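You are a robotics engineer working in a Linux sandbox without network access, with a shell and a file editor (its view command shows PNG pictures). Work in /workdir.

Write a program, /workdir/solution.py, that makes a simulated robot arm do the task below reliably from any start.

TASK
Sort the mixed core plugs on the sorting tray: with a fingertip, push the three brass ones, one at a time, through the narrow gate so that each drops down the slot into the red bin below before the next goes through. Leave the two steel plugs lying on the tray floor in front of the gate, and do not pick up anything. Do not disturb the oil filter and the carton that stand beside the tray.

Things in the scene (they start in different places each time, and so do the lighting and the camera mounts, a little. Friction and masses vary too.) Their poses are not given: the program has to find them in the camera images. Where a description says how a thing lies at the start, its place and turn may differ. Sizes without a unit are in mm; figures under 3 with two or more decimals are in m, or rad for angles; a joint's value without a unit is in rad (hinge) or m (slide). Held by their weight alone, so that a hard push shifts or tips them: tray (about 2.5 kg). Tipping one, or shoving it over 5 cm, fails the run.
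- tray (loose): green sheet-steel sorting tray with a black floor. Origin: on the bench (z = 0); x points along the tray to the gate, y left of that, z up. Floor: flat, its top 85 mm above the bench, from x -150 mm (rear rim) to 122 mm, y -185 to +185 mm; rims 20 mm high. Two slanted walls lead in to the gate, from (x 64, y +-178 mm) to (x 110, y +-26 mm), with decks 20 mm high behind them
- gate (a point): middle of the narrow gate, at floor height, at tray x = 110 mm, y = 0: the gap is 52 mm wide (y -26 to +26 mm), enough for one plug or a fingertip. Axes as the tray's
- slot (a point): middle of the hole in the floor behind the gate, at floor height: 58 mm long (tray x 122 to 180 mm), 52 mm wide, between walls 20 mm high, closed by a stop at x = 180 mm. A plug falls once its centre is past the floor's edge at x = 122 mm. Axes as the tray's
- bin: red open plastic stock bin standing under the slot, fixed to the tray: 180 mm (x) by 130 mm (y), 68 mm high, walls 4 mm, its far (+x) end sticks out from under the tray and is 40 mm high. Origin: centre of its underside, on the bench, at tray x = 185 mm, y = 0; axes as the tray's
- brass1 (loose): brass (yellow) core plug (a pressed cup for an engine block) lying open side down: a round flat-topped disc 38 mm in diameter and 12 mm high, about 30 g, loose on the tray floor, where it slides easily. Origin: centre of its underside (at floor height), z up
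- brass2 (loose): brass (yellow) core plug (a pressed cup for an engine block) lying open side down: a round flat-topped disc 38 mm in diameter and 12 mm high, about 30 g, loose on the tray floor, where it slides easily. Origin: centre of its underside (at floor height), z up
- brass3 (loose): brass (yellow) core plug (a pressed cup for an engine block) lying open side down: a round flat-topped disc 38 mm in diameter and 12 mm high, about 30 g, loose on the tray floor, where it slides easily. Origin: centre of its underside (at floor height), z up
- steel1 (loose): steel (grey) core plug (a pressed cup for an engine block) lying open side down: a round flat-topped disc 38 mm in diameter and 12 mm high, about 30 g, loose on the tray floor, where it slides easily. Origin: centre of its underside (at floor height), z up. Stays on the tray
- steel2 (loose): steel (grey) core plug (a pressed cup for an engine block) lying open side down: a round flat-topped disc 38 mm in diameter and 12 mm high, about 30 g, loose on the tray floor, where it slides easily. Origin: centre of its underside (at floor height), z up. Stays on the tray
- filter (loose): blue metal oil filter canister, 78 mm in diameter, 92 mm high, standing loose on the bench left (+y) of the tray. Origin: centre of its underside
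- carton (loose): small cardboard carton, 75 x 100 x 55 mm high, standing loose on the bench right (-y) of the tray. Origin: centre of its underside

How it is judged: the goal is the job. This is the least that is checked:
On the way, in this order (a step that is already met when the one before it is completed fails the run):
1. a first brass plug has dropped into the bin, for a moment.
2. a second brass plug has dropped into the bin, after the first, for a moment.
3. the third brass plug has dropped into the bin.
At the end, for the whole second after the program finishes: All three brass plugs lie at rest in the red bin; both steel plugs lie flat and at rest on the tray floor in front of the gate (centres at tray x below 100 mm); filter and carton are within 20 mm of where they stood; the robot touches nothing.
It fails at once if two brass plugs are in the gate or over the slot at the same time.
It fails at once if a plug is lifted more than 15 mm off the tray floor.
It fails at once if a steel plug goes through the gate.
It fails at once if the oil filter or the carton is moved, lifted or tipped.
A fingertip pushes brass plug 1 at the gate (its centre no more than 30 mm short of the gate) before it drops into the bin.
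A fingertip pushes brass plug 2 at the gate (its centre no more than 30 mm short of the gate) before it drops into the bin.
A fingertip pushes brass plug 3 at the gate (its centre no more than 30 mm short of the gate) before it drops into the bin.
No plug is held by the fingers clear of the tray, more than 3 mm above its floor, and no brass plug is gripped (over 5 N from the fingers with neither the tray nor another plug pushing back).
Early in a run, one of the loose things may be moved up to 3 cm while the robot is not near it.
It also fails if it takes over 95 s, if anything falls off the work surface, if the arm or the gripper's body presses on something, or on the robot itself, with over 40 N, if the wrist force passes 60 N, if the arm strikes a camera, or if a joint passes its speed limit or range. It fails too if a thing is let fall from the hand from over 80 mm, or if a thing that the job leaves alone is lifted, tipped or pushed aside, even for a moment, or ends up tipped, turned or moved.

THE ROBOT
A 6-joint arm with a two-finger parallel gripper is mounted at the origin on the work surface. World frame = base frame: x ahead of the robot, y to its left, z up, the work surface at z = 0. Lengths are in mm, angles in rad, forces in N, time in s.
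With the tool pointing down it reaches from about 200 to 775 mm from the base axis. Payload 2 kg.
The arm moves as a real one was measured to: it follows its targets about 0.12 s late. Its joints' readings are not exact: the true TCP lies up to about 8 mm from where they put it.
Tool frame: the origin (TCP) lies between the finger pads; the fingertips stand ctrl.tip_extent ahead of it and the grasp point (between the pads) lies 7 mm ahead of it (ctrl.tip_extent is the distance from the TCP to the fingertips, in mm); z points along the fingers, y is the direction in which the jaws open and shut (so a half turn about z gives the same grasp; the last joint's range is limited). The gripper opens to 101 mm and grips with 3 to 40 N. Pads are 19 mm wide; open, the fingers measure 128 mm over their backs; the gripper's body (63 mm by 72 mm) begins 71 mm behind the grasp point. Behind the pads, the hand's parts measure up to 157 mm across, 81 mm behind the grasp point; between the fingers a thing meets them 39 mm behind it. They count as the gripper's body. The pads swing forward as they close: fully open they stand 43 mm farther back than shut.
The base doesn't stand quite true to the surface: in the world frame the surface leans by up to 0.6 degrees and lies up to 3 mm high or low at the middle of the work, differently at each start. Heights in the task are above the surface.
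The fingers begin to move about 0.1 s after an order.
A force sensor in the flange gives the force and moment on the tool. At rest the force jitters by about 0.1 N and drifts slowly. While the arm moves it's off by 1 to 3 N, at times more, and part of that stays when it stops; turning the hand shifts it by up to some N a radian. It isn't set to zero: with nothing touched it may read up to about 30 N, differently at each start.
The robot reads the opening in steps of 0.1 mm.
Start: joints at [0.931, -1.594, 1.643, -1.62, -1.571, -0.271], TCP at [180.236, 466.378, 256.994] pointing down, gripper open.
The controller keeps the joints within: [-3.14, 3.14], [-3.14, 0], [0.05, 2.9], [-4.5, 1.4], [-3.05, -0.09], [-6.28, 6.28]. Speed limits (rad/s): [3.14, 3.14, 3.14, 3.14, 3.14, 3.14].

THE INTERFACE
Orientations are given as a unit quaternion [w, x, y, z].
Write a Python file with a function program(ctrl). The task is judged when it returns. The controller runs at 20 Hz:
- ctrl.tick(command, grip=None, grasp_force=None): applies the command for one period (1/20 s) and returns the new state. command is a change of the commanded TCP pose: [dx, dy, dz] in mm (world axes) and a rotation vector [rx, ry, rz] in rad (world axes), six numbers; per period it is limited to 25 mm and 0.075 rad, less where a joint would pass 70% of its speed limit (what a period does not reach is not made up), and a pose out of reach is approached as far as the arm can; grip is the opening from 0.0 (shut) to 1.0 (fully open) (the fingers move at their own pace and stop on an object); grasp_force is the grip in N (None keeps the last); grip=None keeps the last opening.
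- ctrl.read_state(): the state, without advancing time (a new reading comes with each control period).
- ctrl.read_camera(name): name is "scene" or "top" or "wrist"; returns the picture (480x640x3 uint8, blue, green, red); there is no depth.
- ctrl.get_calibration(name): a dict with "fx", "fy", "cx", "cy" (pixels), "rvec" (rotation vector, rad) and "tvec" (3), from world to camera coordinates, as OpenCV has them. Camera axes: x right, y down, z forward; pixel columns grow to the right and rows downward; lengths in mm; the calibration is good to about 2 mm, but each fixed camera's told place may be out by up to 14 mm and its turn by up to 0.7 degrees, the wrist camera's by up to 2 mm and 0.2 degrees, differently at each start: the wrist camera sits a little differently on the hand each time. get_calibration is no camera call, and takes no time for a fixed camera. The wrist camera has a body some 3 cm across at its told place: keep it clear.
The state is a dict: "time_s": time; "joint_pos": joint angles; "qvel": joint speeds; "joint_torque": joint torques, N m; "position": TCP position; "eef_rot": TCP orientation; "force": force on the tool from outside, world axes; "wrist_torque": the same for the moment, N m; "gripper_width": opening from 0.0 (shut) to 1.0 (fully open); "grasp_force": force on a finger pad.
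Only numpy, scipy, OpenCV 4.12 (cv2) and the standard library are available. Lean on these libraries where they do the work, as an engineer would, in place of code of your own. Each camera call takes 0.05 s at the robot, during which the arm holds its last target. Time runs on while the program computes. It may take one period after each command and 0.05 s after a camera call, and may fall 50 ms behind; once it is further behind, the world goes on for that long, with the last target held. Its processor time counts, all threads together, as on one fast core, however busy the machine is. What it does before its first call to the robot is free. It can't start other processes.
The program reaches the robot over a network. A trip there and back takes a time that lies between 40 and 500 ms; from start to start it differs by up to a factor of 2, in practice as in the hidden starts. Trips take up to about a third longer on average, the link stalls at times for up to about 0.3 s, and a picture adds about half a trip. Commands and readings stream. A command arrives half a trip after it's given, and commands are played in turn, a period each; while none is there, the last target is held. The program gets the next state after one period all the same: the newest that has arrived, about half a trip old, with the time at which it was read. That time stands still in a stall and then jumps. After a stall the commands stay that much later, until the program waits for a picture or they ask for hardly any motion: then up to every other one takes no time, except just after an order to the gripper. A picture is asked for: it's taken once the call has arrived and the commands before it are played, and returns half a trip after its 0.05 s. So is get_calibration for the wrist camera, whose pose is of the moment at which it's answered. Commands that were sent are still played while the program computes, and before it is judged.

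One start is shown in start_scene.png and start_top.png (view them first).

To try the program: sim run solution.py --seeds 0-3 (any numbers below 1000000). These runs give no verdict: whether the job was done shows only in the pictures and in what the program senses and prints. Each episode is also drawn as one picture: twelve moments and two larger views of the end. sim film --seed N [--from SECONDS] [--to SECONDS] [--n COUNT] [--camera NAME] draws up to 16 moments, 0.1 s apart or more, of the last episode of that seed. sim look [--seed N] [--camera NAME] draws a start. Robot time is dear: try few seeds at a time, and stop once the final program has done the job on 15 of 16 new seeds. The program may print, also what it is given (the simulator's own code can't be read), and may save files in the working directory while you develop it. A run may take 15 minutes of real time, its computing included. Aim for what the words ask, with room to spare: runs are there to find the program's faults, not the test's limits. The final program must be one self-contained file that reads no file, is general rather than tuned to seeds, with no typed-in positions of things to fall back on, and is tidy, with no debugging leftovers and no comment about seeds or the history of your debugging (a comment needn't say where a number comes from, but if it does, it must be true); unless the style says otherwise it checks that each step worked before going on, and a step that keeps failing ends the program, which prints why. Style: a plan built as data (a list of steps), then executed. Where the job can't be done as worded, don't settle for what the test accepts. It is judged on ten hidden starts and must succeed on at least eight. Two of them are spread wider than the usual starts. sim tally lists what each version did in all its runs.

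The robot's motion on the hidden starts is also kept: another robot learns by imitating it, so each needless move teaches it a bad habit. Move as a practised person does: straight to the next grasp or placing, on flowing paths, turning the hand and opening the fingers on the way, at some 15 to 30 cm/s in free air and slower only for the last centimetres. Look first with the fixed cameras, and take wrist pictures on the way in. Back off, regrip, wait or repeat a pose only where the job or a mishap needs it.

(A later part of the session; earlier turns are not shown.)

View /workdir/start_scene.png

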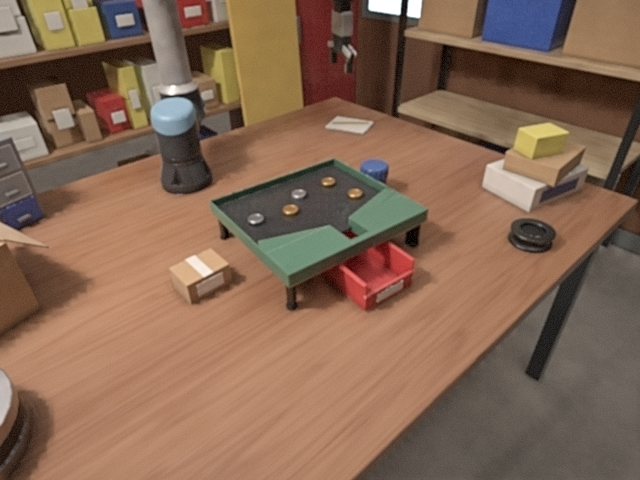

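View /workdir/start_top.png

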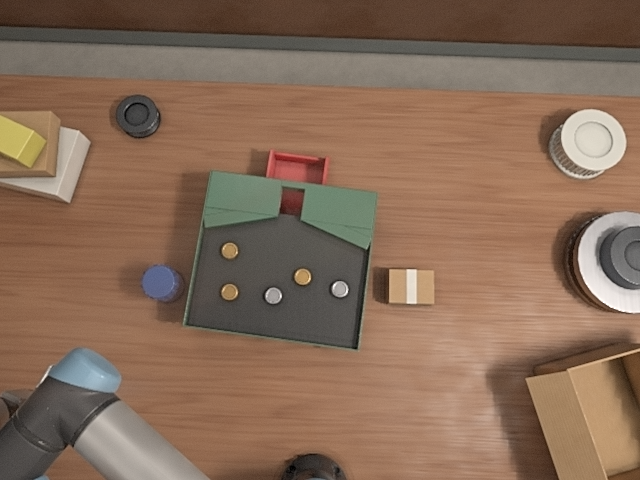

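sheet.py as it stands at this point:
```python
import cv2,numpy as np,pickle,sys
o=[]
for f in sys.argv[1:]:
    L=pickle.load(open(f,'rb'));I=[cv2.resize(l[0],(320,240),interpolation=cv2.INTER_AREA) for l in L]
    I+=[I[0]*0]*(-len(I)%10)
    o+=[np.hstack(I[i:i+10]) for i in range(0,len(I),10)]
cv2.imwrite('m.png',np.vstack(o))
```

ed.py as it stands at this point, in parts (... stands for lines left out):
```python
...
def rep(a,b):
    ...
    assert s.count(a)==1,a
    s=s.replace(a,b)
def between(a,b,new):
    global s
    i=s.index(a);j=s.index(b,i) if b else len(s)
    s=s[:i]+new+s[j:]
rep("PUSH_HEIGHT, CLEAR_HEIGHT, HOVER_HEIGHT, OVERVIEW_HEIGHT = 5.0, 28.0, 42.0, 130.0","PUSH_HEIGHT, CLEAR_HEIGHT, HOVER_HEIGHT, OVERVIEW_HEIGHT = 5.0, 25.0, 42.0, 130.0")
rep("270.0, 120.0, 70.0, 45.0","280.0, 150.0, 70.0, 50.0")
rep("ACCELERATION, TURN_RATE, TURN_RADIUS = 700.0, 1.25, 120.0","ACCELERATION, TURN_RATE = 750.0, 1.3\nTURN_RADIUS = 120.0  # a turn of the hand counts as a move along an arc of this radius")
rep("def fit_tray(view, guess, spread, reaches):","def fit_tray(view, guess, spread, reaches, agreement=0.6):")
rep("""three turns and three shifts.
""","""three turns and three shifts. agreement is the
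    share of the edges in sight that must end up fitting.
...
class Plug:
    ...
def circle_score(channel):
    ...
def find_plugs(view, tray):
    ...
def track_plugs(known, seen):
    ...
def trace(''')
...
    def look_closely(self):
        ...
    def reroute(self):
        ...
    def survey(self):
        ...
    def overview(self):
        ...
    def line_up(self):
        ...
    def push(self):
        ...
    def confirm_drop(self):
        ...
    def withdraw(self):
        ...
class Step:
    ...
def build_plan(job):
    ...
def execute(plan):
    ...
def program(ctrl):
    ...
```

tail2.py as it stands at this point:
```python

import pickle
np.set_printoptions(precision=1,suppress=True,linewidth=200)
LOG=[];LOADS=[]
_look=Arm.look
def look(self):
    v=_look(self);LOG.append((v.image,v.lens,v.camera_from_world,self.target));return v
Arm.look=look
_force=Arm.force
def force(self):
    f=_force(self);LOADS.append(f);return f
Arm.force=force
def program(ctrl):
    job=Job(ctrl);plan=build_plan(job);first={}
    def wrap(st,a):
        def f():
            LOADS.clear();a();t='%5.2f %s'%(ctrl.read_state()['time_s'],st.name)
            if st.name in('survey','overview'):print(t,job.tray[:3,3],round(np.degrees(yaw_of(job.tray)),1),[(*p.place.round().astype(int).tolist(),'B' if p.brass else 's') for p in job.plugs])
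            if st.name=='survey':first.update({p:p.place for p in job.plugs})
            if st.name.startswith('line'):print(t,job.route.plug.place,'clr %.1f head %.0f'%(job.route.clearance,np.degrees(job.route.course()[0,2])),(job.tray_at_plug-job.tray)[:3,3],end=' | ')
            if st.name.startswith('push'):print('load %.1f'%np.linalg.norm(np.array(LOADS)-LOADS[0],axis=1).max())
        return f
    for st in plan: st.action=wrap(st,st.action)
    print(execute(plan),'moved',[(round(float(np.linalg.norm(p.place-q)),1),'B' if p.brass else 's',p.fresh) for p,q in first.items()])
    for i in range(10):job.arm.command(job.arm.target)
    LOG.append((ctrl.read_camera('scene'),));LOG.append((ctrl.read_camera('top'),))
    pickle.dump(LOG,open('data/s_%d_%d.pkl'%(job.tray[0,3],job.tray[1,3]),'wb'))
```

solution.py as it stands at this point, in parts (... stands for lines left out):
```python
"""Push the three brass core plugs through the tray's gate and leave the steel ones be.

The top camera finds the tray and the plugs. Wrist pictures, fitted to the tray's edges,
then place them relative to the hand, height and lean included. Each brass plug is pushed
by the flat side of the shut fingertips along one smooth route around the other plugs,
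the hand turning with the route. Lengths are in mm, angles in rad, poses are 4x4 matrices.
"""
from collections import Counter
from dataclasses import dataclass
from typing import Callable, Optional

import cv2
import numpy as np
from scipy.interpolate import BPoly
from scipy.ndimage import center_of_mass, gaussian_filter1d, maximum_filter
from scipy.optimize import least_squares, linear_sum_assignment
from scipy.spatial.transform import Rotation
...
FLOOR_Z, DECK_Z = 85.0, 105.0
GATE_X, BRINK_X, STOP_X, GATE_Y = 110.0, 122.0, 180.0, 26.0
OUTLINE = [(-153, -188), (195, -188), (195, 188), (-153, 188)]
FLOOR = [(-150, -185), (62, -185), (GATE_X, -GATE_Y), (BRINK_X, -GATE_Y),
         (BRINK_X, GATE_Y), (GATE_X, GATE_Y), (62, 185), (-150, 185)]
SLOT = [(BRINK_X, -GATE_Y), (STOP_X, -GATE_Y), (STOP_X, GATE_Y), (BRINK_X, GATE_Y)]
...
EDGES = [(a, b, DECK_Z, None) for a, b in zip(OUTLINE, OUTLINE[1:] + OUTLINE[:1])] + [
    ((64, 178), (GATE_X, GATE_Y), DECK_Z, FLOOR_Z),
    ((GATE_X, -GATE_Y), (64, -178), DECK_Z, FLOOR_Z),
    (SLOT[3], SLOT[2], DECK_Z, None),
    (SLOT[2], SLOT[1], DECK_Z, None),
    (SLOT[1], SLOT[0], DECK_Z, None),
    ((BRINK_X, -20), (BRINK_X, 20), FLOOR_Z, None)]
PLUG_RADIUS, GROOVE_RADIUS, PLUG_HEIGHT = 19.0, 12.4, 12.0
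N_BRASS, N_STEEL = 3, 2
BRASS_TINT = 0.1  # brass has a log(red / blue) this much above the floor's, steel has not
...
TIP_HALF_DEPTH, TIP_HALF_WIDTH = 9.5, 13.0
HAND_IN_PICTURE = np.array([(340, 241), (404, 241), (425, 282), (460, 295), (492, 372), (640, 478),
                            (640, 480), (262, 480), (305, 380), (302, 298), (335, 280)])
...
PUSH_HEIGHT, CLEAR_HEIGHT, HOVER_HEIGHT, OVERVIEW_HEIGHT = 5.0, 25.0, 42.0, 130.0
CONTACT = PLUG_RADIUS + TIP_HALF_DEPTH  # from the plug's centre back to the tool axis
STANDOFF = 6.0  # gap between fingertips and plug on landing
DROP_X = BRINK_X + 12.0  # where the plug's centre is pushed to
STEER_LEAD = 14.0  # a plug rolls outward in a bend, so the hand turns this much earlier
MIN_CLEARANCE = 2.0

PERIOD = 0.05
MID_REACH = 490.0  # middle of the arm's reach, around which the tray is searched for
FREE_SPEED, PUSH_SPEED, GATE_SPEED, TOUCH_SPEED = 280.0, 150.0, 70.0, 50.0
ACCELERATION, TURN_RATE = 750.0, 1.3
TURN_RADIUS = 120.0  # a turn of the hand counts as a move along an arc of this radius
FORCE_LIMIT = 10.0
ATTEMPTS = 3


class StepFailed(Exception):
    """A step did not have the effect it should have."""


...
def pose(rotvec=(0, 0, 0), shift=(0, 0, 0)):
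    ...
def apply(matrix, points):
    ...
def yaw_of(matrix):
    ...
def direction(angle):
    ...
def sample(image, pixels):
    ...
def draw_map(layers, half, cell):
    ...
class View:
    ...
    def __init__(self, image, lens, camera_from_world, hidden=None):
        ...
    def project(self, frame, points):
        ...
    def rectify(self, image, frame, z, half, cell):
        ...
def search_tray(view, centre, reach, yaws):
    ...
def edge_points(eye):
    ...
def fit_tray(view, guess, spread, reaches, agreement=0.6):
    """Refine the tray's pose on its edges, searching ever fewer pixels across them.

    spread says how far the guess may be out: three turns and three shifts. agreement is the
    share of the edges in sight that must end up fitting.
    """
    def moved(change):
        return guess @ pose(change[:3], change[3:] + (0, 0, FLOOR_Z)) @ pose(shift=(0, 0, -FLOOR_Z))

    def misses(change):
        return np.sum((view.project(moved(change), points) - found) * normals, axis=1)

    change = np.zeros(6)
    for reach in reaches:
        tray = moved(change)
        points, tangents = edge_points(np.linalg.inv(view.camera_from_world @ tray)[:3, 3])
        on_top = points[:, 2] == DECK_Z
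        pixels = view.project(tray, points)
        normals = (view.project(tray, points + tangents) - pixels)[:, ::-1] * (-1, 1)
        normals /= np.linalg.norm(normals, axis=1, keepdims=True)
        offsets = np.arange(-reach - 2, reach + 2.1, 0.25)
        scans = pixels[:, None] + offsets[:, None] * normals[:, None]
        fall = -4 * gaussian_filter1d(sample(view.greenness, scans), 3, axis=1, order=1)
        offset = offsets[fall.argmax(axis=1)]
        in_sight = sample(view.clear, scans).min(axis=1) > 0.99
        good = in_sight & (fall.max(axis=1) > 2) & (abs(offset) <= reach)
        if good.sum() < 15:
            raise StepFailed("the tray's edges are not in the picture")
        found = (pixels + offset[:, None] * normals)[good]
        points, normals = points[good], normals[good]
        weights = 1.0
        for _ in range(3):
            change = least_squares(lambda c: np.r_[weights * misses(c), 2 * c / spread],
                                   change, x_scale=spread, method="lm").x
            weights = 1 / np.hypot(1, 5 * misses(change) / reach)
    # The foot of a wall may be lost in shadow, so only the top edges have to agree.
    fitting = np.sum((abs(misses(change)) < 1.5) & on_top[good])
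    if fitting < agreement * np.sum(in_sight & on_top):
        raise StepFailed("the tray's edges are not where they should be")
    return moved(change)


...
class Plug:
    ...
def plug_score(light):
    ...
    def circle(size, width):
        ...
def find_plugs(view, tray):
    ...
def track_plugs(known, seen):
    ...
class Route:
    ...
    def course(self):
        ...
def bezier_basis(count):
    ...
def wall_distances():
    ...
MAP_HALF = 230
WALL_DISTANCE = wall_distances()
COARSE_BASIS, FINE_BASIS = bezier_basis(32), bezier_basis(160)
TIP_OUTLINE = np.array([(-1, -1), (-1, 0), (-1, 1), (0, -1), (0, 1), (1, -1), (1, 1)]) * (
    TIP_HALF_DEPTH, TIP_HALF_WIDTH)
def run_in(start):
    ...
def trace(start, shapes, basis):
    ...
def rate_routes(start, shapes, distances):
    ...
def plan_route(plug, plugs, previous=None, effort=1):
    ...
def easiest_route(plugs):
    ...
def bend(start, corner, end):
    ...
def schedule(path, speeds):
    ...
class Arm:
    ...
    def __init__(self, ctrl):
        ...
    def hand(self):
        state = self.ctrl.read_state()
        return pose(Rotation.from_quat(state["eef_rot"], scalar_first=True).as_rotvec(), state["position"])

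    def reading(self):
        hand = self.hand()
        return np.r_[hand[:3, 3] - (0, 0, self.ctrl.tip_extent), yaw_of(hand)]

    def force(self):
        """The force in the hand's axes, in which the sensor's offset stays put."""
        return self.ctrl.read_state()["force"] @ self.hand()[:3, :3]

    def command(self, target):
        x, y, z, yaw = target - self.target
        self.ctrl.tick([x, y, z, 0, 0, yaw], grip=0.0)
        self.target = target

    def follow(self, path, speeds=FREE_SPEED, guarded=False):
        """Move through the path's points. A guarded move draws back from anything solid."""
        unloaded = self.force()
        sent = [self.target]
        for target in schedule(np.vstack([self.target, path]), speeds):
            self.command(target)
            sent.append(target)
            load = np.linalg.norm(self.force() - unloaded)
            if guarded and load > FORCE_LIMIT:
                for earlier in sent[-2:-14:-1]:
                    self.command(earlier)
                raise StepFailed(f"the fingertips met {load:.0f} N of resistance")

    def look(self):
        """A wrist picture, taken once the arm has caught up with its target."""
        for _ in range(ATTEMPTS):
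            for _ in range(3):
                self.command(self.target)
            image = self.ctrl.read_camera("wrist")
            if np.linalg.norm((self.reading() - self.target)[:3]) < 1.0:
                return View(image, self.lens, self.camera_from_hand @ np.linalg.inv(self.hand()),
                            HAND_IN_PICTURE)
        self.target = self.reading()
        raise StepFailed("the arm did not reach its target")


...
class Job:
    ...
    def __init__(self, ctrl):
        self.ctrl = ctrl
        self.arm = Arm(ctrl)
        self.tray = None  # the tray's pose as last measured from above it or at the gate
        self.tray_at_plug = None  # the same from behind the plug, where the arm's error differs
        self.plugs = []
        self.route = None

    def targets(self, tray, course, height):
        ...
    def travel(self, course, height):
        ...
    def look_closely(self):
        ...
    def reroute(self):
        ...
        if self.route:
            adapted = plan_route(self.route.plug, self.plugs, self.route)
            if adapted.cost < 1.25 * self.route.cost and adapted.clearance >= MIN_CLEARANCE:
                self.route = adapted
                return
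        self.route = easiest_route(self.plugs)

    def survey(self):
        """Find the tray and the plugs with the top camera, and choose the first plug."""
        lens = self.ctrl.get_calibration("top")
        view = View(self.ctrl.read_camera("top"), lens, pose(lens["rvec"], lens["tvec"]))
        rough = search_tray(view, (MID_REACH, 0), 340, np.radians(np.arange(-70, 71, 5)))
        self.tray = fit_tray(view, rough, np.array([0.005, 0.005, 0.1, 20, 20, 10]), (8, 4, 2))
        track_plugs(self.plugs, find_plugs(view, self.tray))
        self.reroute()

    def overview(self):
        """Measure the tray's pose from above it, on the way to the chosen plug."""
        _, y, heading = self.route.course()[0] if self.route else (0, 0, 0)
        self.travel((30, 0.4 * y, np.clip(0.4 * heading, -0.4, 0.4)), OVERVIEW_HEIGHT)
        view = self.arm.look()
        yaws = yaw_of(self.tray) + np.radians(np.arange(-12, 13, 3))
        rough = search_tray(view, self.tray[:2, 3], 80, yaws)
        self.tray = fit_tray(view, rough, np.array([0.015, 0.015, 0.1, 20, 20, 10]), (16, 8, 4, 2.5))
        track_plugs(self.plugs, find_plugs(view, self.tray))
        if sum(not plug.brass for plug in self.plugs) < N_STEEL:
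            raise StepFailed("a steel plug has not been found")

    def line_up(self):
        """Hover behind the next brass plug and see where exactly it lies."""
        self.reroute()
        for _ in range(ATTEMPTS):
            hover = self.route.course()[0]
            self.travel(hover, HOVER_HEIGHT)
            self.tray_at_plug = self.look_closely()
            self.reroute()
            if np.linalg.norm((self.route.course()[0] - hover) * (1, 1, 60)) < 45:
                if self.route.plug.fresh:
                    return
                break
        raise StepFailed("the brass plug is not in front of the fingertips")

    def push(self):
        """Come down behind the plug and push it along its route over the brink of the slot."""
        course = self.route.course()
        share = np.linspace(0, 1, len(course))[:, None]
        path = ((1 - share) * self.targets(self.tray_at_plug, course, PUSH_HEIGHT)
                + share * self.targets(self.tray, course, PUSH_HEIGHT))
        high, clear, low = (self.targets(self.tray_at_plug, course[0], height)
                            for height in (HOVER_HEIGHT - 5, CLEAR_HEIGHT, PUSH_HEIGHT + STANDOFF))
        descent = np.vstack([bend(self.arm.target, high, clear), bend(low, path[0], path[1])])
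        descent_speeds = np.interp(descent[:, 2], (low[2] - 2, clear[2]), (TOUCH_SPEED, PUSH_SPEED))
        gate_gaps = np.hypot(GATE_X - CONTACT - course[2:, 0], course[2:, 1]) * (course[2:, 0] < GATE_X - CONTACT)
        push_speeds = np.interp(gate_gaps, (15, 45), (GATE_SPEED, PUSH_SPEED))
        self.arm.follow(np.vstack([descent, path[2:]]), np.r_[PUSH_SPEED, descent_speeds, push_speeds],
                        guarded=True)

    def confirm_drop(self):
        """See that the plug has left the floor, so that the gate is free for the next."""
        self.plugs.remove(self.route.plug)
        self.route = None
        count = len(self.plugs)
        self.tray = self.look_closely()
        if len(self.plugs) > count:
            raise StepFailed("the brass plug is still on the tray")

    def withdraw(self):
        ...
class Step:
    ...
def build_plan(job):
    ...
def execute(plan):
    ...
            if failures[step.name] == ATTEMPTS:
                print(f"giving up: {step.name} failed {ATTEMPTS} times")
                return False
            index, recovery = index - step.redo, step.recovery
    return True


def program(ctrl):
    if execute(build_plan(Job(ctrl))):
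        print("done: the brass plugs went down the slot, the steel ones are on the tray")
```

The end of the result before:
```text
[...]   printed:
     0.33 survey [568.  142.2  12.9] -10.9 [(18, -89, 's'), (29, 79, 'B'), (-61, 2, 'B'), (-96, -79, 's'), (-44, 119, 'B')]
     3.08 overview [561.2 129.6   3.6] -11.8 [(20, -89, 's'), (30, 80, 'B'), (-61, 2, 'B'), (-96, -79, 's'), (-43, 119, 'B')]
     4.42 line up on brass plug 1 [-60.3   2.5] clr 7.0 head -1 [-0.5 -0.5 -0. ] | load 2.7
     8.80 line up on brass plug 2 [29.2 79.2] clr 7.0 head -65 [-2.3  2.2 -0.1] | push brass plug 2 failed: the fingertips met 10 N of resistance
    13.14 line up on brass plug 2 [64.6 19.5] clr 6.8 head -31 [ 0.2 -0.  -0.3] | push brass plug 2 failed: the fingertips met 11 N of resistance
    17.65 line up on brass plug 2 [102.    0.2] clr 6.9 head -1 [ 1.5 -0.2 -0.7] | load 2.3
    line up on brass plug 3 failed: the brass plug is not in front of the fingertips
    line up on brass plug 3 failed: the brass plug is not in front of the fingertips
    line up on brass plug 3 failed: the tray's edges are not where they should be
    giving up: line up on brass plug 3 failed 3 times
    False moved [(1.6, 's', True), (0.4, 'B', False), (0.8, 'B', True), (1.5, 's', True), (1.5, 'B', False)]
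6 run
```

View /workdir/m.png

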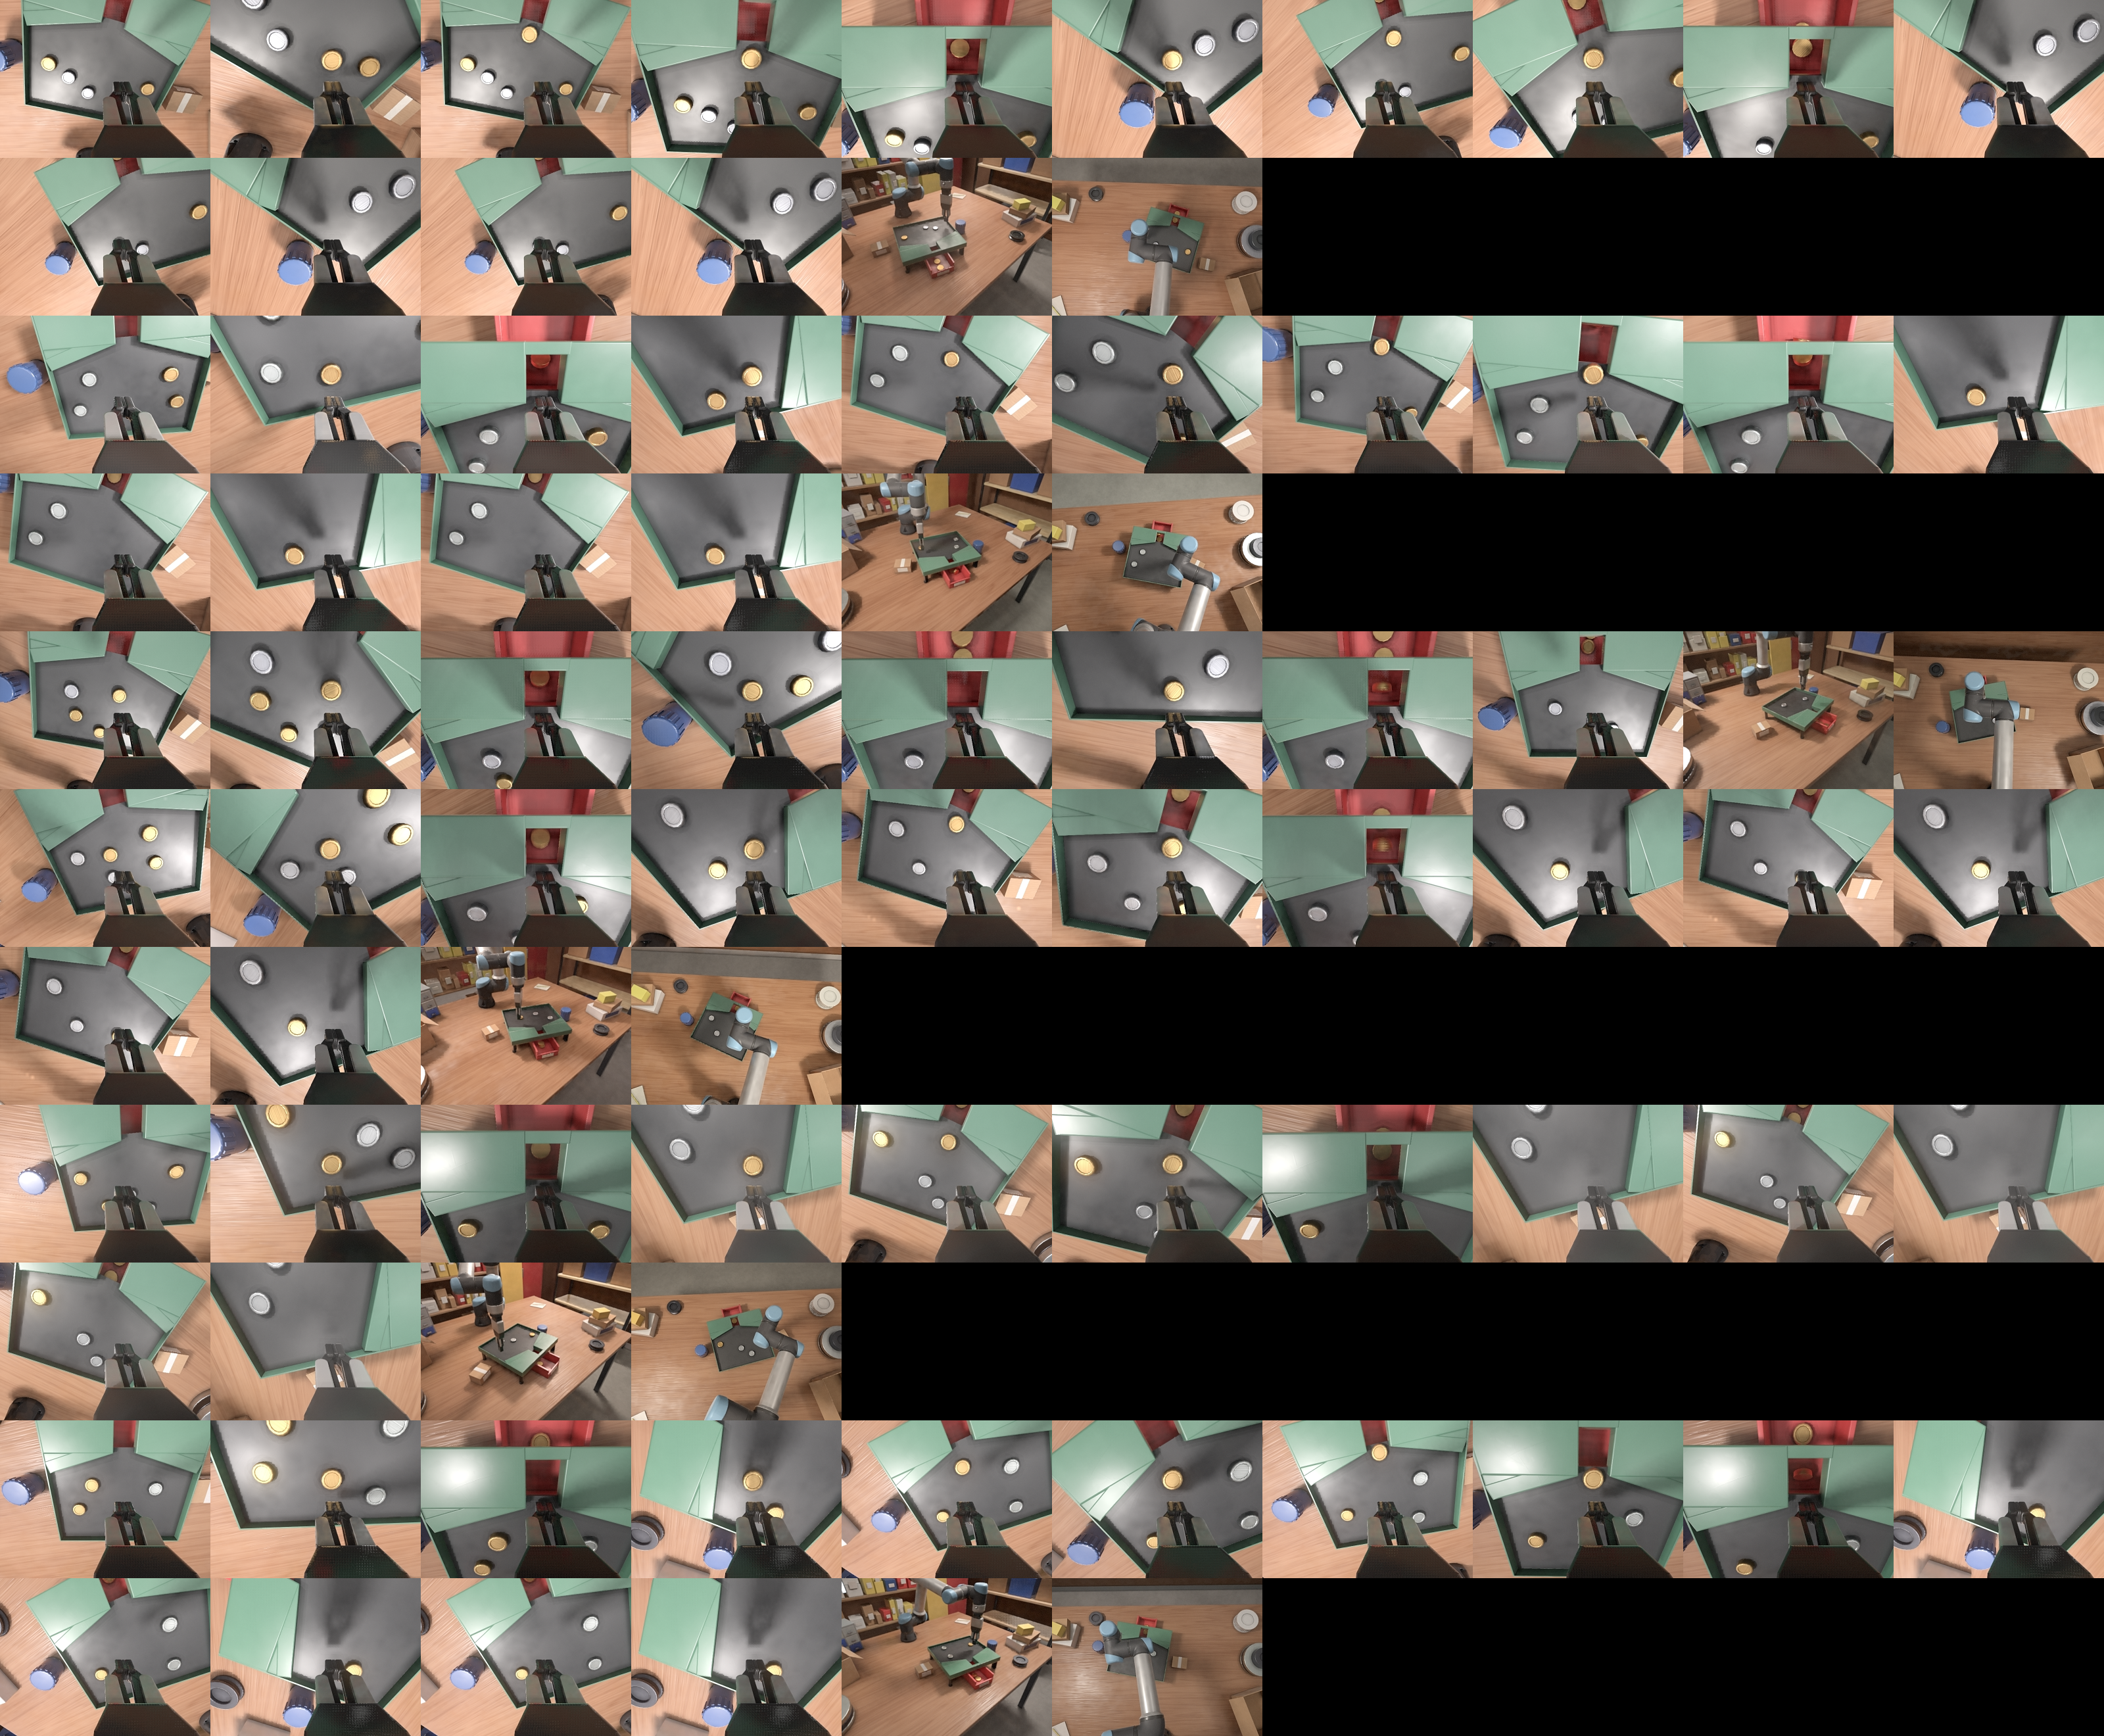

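```bash
cd /workdir; cat > ed4.py <<'E'
exec(open('ed.py').read().split('rep("PUSH_HEIGHT')[0])
rep("FORCE_LIMIT = 10.0\n","FORCE_JUMP = 9.0  # N within a few periods that means the fingertips have met something solid\nFORCE_PER_TURN = 12.0  # N by which the sensor's offset may shift per radian that the hand turns\n")
between("    def force(self)","    def command","")
between("        unloaded = self.force()","    def look(self)",'''        sent, felt = [self.target], deque(maxlen=5)
        for target in schedule(np.vstack([self.target, path]), speeds):
            self.command(target)
            sent.append(target)
            felt.append((self.ctrl.read_state()["force"], yaw_of(self.hand())))
            (old_force, old_yaw), (force, yaw) = felt[0], felt[-1]
            jump = np.linalg.norm(force - old_force)
            if guarded and jump > FORCE_JUMP + FORCE_PER_TURN * abs(yaw - old_yaw):
                for earlier in sent[-2:-14:-1]:
                    self.command(earlier)
                raise StepFailed(f"the fingertips met {jump:.0f} N of resistance")

''')
rep("import Counter","import Counter, deque")
between("        self.tray = None ","        self.plugs = []",'''        # The arm's error differs from place to place, so the tray's pose is kept as measured
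        # from above it, from behind the plug and at the gate.
        self.tray = self.tray_at_plug = self.tray_at_gate = None
''')
rep("""(16, 8, 4, 2.5))
""","""(16, 8, 4, 2.5))
        self.tray_at_gate = self.tray
""")
rep("self.tray = self.look_closely()","self.tray_at_gate = self.look_closely()")
rep("share * self.targets(self.tray, course","share * self.targets(self.tray_at_gate, course")
between("            if np.linalg.norm((self.route.course()[0] - hover)","    def push",'''            if np.linalg.norm((self.route.course()[0] - hover) * (1, 1, 60)) < 45:
                if not self.route.plug.fresh:
                    self.forget_plug()
                    raise StepFailed("the brass plug is not in front of the fingertips")
                return
        raise StepFailed("the route keeps changing")

''')
rep("""        self.plugs.remove(self.route.plug)
        self.route = None
""","""        self.forget_plug()
""")
rep("    def survey(self)",'''    def forget_plug(self):
        """Strike the chosen plug off the tray; it is taken up again if a picture shows it."""
        self.plugs.remove(self.route.plug)
        self.route = None

    def survey(self)''')
between("        self.arm.follow(np.vstack([descent","    def confirm_drop",'''        self.forget_plug()
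        self.arm.follow(np.vstack([descent, path[2:]]), np.r_[PUSH_SPEED, descent_speeds, push_speeds],
                        guarded=True)

''')
rep('''next."""
        self.forget_plug()
''','''next."""
''')
open('solution.py','w').write(s)
E
python3 ed4.py
python3 - <<'E'
s=open('tail2.py').read()
i=s.index('_force=');j=s.index('def program')
s=s[:i]+'''_cmd=Arm.command
def command(self,t):
    _cmd(self,t);st=self.ctrl.read_state();LOADS.append(st['force']);TR.append([st['time_s'],*st['position'],yaw_of(self.hand())])
Arm.command=command
TR=[];Q=[]
'''+s[j:]
s=s.replace("print('load %.1f'%np.linalg.norm(np.array(LOADS)-LOADS[0],axis=1).max())","L=np.array(LOADS);print('jump %.1f'%np.linalg.norm(L[4:]-L[:-4],axis=1).max())")
s=s.replace("    for i in range(10)","    print('Q',np.round(Q,2).tolist());np.save('data/tr_%d.npy'%job.tray[0,3],TR)\n    for i in range(10)")
open('tail2.py','w').write(s)
E
cat > mk.sh <<'E'
sed 's/^    if fitting < agreement/    Q.append(fitting\/max(1,np.sum(in_sight \& on_top)))\n&/' solution.py | cat - tail2.py > dev.py
E
sh mk.sh; mkdir -p data/old; mv data/s_* data/old; sim run dev.py --seeds 9-13 | grep -v drawn;  python3 sheet.py data/s_*
```

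View /workdir/m.png

```text
seed 9: ran (21.37 s, 0.43 s of it while the program computed)
  peaks (forces smoothed over 0.04 s; joint_speed as a share of its limit): {'wrist_N': 1.02, 'joint_speed': 0.49}
  printed:
     0.37 survey [551.1 -11.9   2.8] 12.3 [(-72, 72, 'B'), (-39, 8, 's'), (19, -112, 'B'), (21, 136, 'B'), (-90, -48, 's')]
     3.32 overview [541.7 -22.1   2.2] 11.9 [(-72, 72, 'B'), (-39, 8, 's'), (20, -112, 'B'), (23, 136, 'B'), (-90, -48, 's')]
     4.72 line up on brass plug 1 [-71.2  72.6] clr 6.8 head -14 [-0.8 -1.1 -0. ] | jump 3.5
     9.58 line up on brass plug 2 [  18.9 -112.3] clr 6.7 head 73 [ 2.   0.3 -0. ] | jump 3.4
    14.36 line up on brass plug 3 [ 22.6 136.3] clr 5.9 head -50 [-2.2  1.  -0. ] | jump 3.4
    True moved [(0.9, 'B', True), (0.7, 's', False), (0.5, 'B', True), (1.2, 'B', True), (0.9, 's', False)]
    Q [1.0, 0.99, 1.0, 0.94, 1.0, 0.92, 1.0, 0.92, 0.98]
seed 10: ran (21.5 s, 0.38 s of it while the program computed)
  peaks (forces smoothed over 0.04 s; joint_speed as a share of its limit): {'wrist_N': 2.08, 'joint_speed': 0.45}
  printed:
     0.30 survey [485.7 -72.5  -0.6] -16.6 [(-17, 132, 'B'), (-21, -136, 'B'), (-42, 79, 's'), (-76, 20, 's'), (-51, -74, 'B')]
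     3.60 overview [489.9 -78.1   2.7] -16.9 [(-17, 133, 'B'), (-21, -136, 'B'), (-42, 79, 's'), (-76, 21, 's'), (-51, -74, 'B')]
     5.09 line up on brass plug 1 [-51.4 -73.9] clr 6.9 head 36 [-0.9 -1.2  0.1] | jump 3.3
     9.71 line up on brass plug 2 [-17.1 132.6] clr 6.7 head -51 [0.6 2.9 0. ] | jump 4.3
    14.83 line up on brass plug 3 [ -21.6 -136.5] clr 6.0 head 50 [-0.8 -2.   0.1] | jump 3.3
    True moved [(0.4, 'B', True), (0.7, 'B', True), (0.7, 's', False), (0.6, 's', False), (0.5, 'B', True)]
    Q [1.0, 0.97, 1.0, 0.87, 1.0, 0.89, 1.0, 0.88, 0.99]
seed 11: ran (19.04 s, 0.54 s of it while the program computed)
  peaks (forces smoothed over 0.04 s; joint_speed as a share of its limit): {'wrist_N': 1.44, 'joint_speed': 0.46}
  printed:
     0.37 survey [507.   97.8  -2.5] -21.2 [(39, -68, 'B'), (-40, -76, 'B'), (11, 35, 'B'), (-55, 40, 's'), (23, 119, 's')]
     3.12 overview [525.2  94.3  -1.1] -22.5 [(40, -68, 'B'), (-39, -76, 'B'), (12, 35, 'B'), (-55, 40, 's'), (24, 119, 's')]
     4.39 line up on brass plug 1 [12.1 35.6] clr 7.0 head -37 [ 0.   1.3 -0.2] | jump 4.0
     8.46 line up on brass plug 2 [ 39.4 -67.7] clr 6.8 head 65 [ 2.7 -3.4 -0.2] | jump 3.5
    12.84 line up on brass plug 3 [-40.  -75.9] clr 6.9 head 38 [ 1.3 -3.3  0.3] | jump 4.1
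    True moved [(0.3, 'B', True), (0.4, 'B', True), (1.1, 'B', True), (0.5, 's', False), (1.1, 's', True)]
    Q [1.0, 0.98, 0.91, 0.92, 1.0, 0.96, 1.0, 0.97, 0.99]
seed 12: ran (20.62 s, 0.45 s of it while the program computed)
  peaks (forces smoothed over 0.04 s; joint_speed as a share of its limit): {'wrist_N': 1.36, 'joint_speed': 0.5}
  printed:
     0.37 survey [494.4  28.2  -0. ] -15.1 [(-58, 132, 's'), (-53, -133, 'B'), (31, 95, 's'), (-88, 34, 'B'), (26, -106, 'B')]
     3.30 overview [499.   15.8   4.3] -15.7 [(-56, 133, 's'), (-50, -134, 'B'), (33, 95, 's'), (-88, 34, 'B'), (29, -106, 'B')]
     4.58 line up on brass plug 1 [-86.5  34.5] clr 6.9 head -14 [-1.  -0.5 -0. ] | jump 2.9
     9.21 line up on brass plug 2 [  27.9 -106.5] clr 6.7 head 76 [ 0.3 -1.   0.1] | jump 3.0
    14.12 line up on brass plug 3 [ -50.7 -133.9] clr 6.9 head 54 [ 0.3 -2.2  0.2] | jump 3.5
    True moved [(2.1, 's', True), (1.9, 'B', True), (2.0, 's', True), (1.8, 'B', True), (1.5, 'B', True)]
    Q [1.0, 1.0, 1.0, 0.84, 1.0, 0.84, 1.0, 0.88, 1.0]
seed 13: ran (20.07 s, 0.43 s of it while the program computed)
  peaks (forces smoothed over 0.04 s; joint_speed as a share of its limit): {'wrist_N': 1.0, 'joint_speed': 0.48}
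  printed:
     0.33 survey [568.  142.2  12.9] -10.9 [(18, -89, 's'), (29, 79, 'B'), (-61, 2, 'B'), (-96, -79, 's'), (-44, 119, 'B')]
     3.08 overview [561.2 129.6   3.6] -11.8 [(20, -89, 's'), (30, 80, 'B'), (-61, 2, 'B'), (-96, -79, 's'), (-43, 119, 'B')]
     4.42 line up on brass plug 1 [-60.3   2.5] clr 7.0 head -1 [-0.5 -0.6 -0. ] | jump 3.0
     8.75 line up on brass plug 2 [29.3 79.4] clr 7.0 head -62 [-1.8  2.2 -0.1] | jump 3.3
    13.34 line up on brass plug 3 [-44.  119.2] clr 6.8 head -55 [-2.5  1.8  0.2] | jump 3.0
    True moved [(2.0, 's', True), (0.4, 'B', True), (0.8, 'B', True), (1.2, 's', False), (0.1, 'B', True)]
    Q [1.0, 0.98, 1.0, 0.92, 0.92, 0.89, 0.98, 0.9, 0.97]
5 run
```

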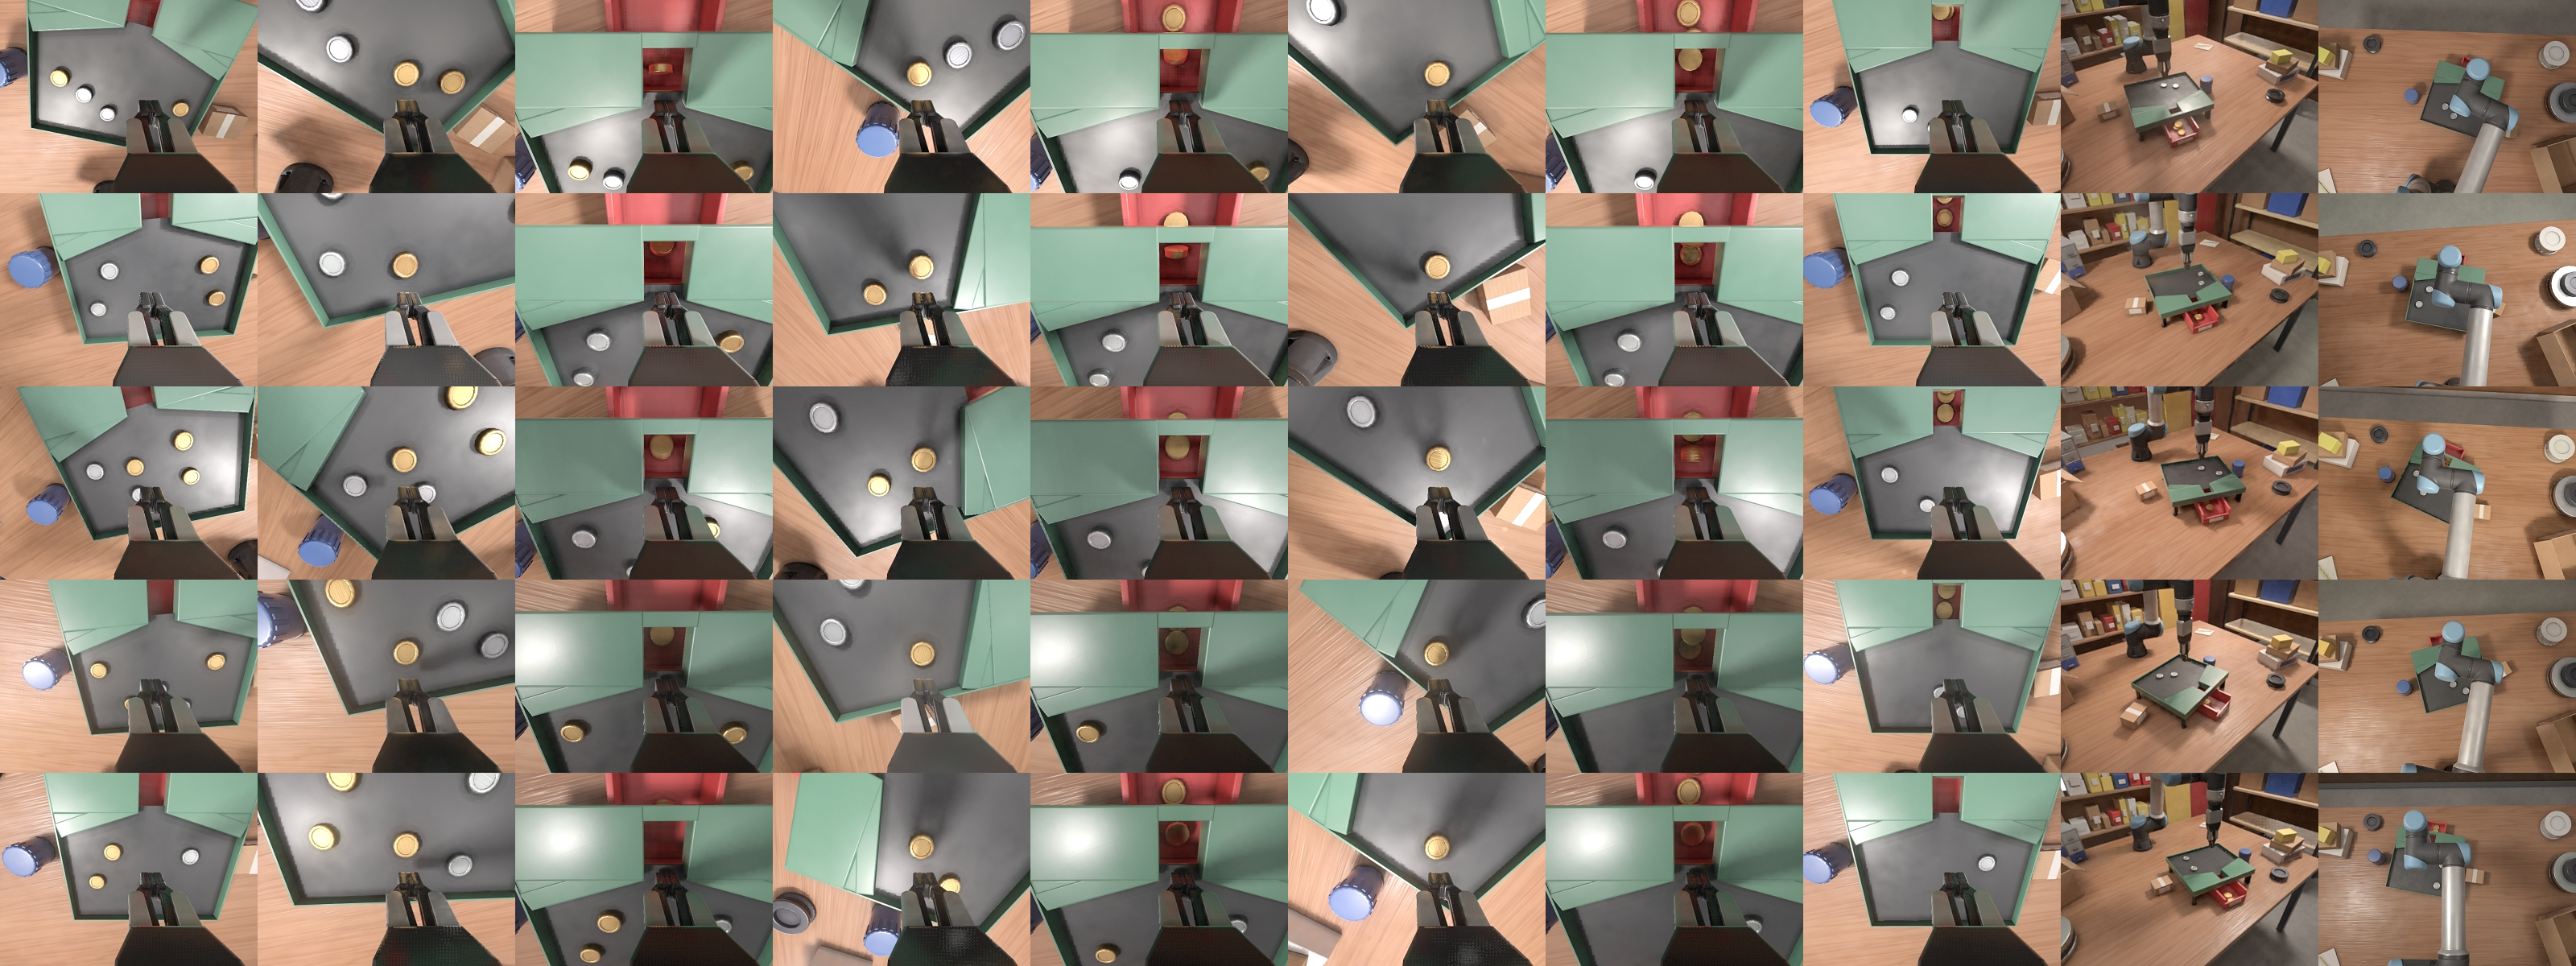

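```bash
cd /workdir; sim film --seed 12 --camera wrist --from 17.1 --to 19.0 --n 16; python3 - <<'E'
import numpy as np,cv2,glob
T=np.load('data/tr_499.npy' if glob.glob('data/tr_499.npy') else glob.glob('data/tr_49*')[0]);t=T[:,0];k=np.r_[True,np.diff(t)>0];T=T[k];t=T[:,0]
v=np.linalg.norm(np.diff(T[:,1:4],axis=0),axis=1)/np.diff(t)
im=np.full((700,1700,3),255,np.uint8)
P=lambda x,y,c:cv2.polylines(im,[np.c_[x,y].astype(np.int32)],False,c,1,16)
P(t[1:]*80,330-v,(0,0,255));P(t*80,690-(T[:,3]-100)*1.5,(255,0,0));P(t*80,520-T[:,4]*100,(0,150,0))
for y in (0,150,300):P(np.array([0,1700]),np.array([330-y]*2),(180,180,180))
cv2.imwrite('m.png',im)
E
ls -t pics | head -1
```

View /workdir/m.png

```text
picture: /workdir/pics/part_0_12.png
part_0_12.png
```

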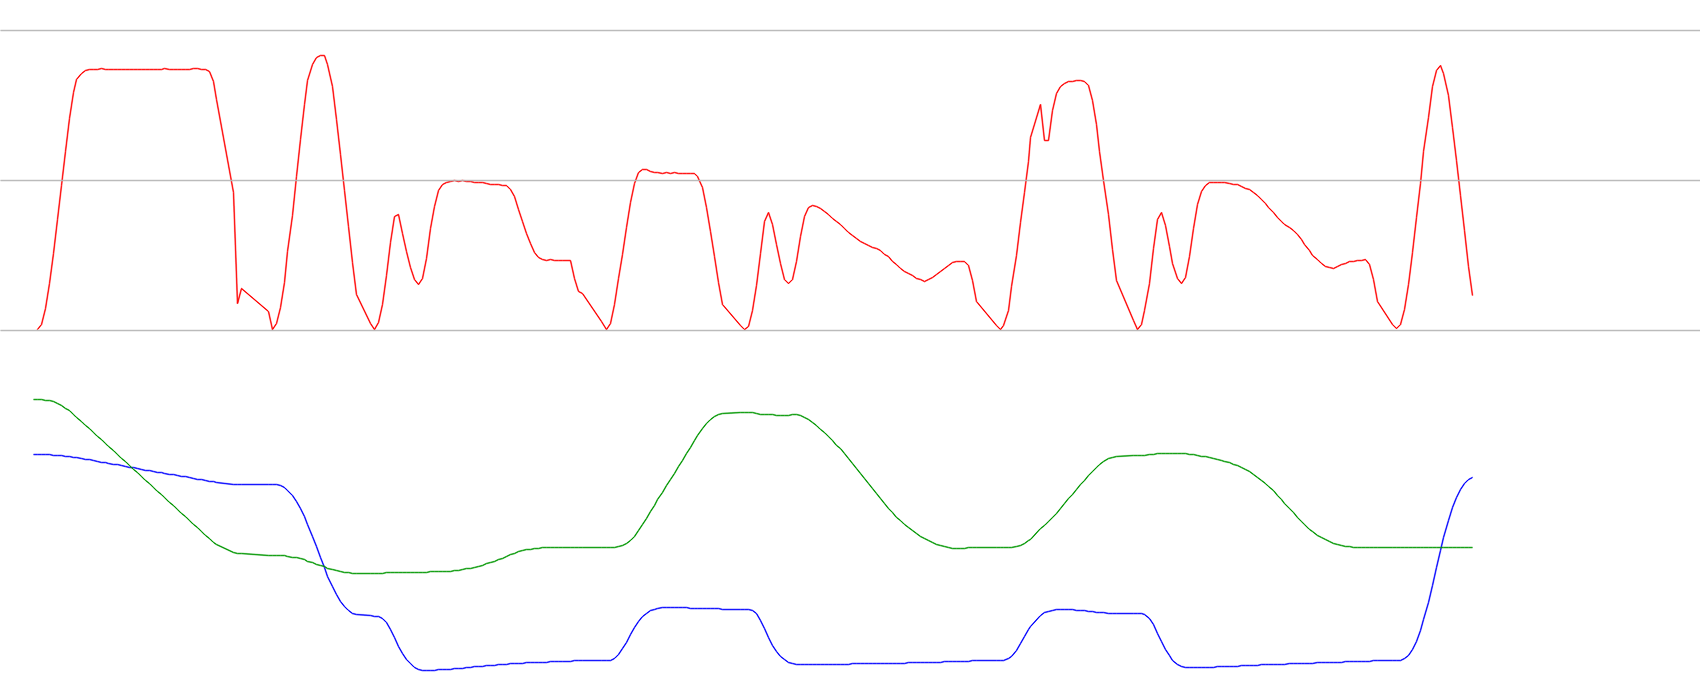

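View /workdir/pics/part_0_12.png

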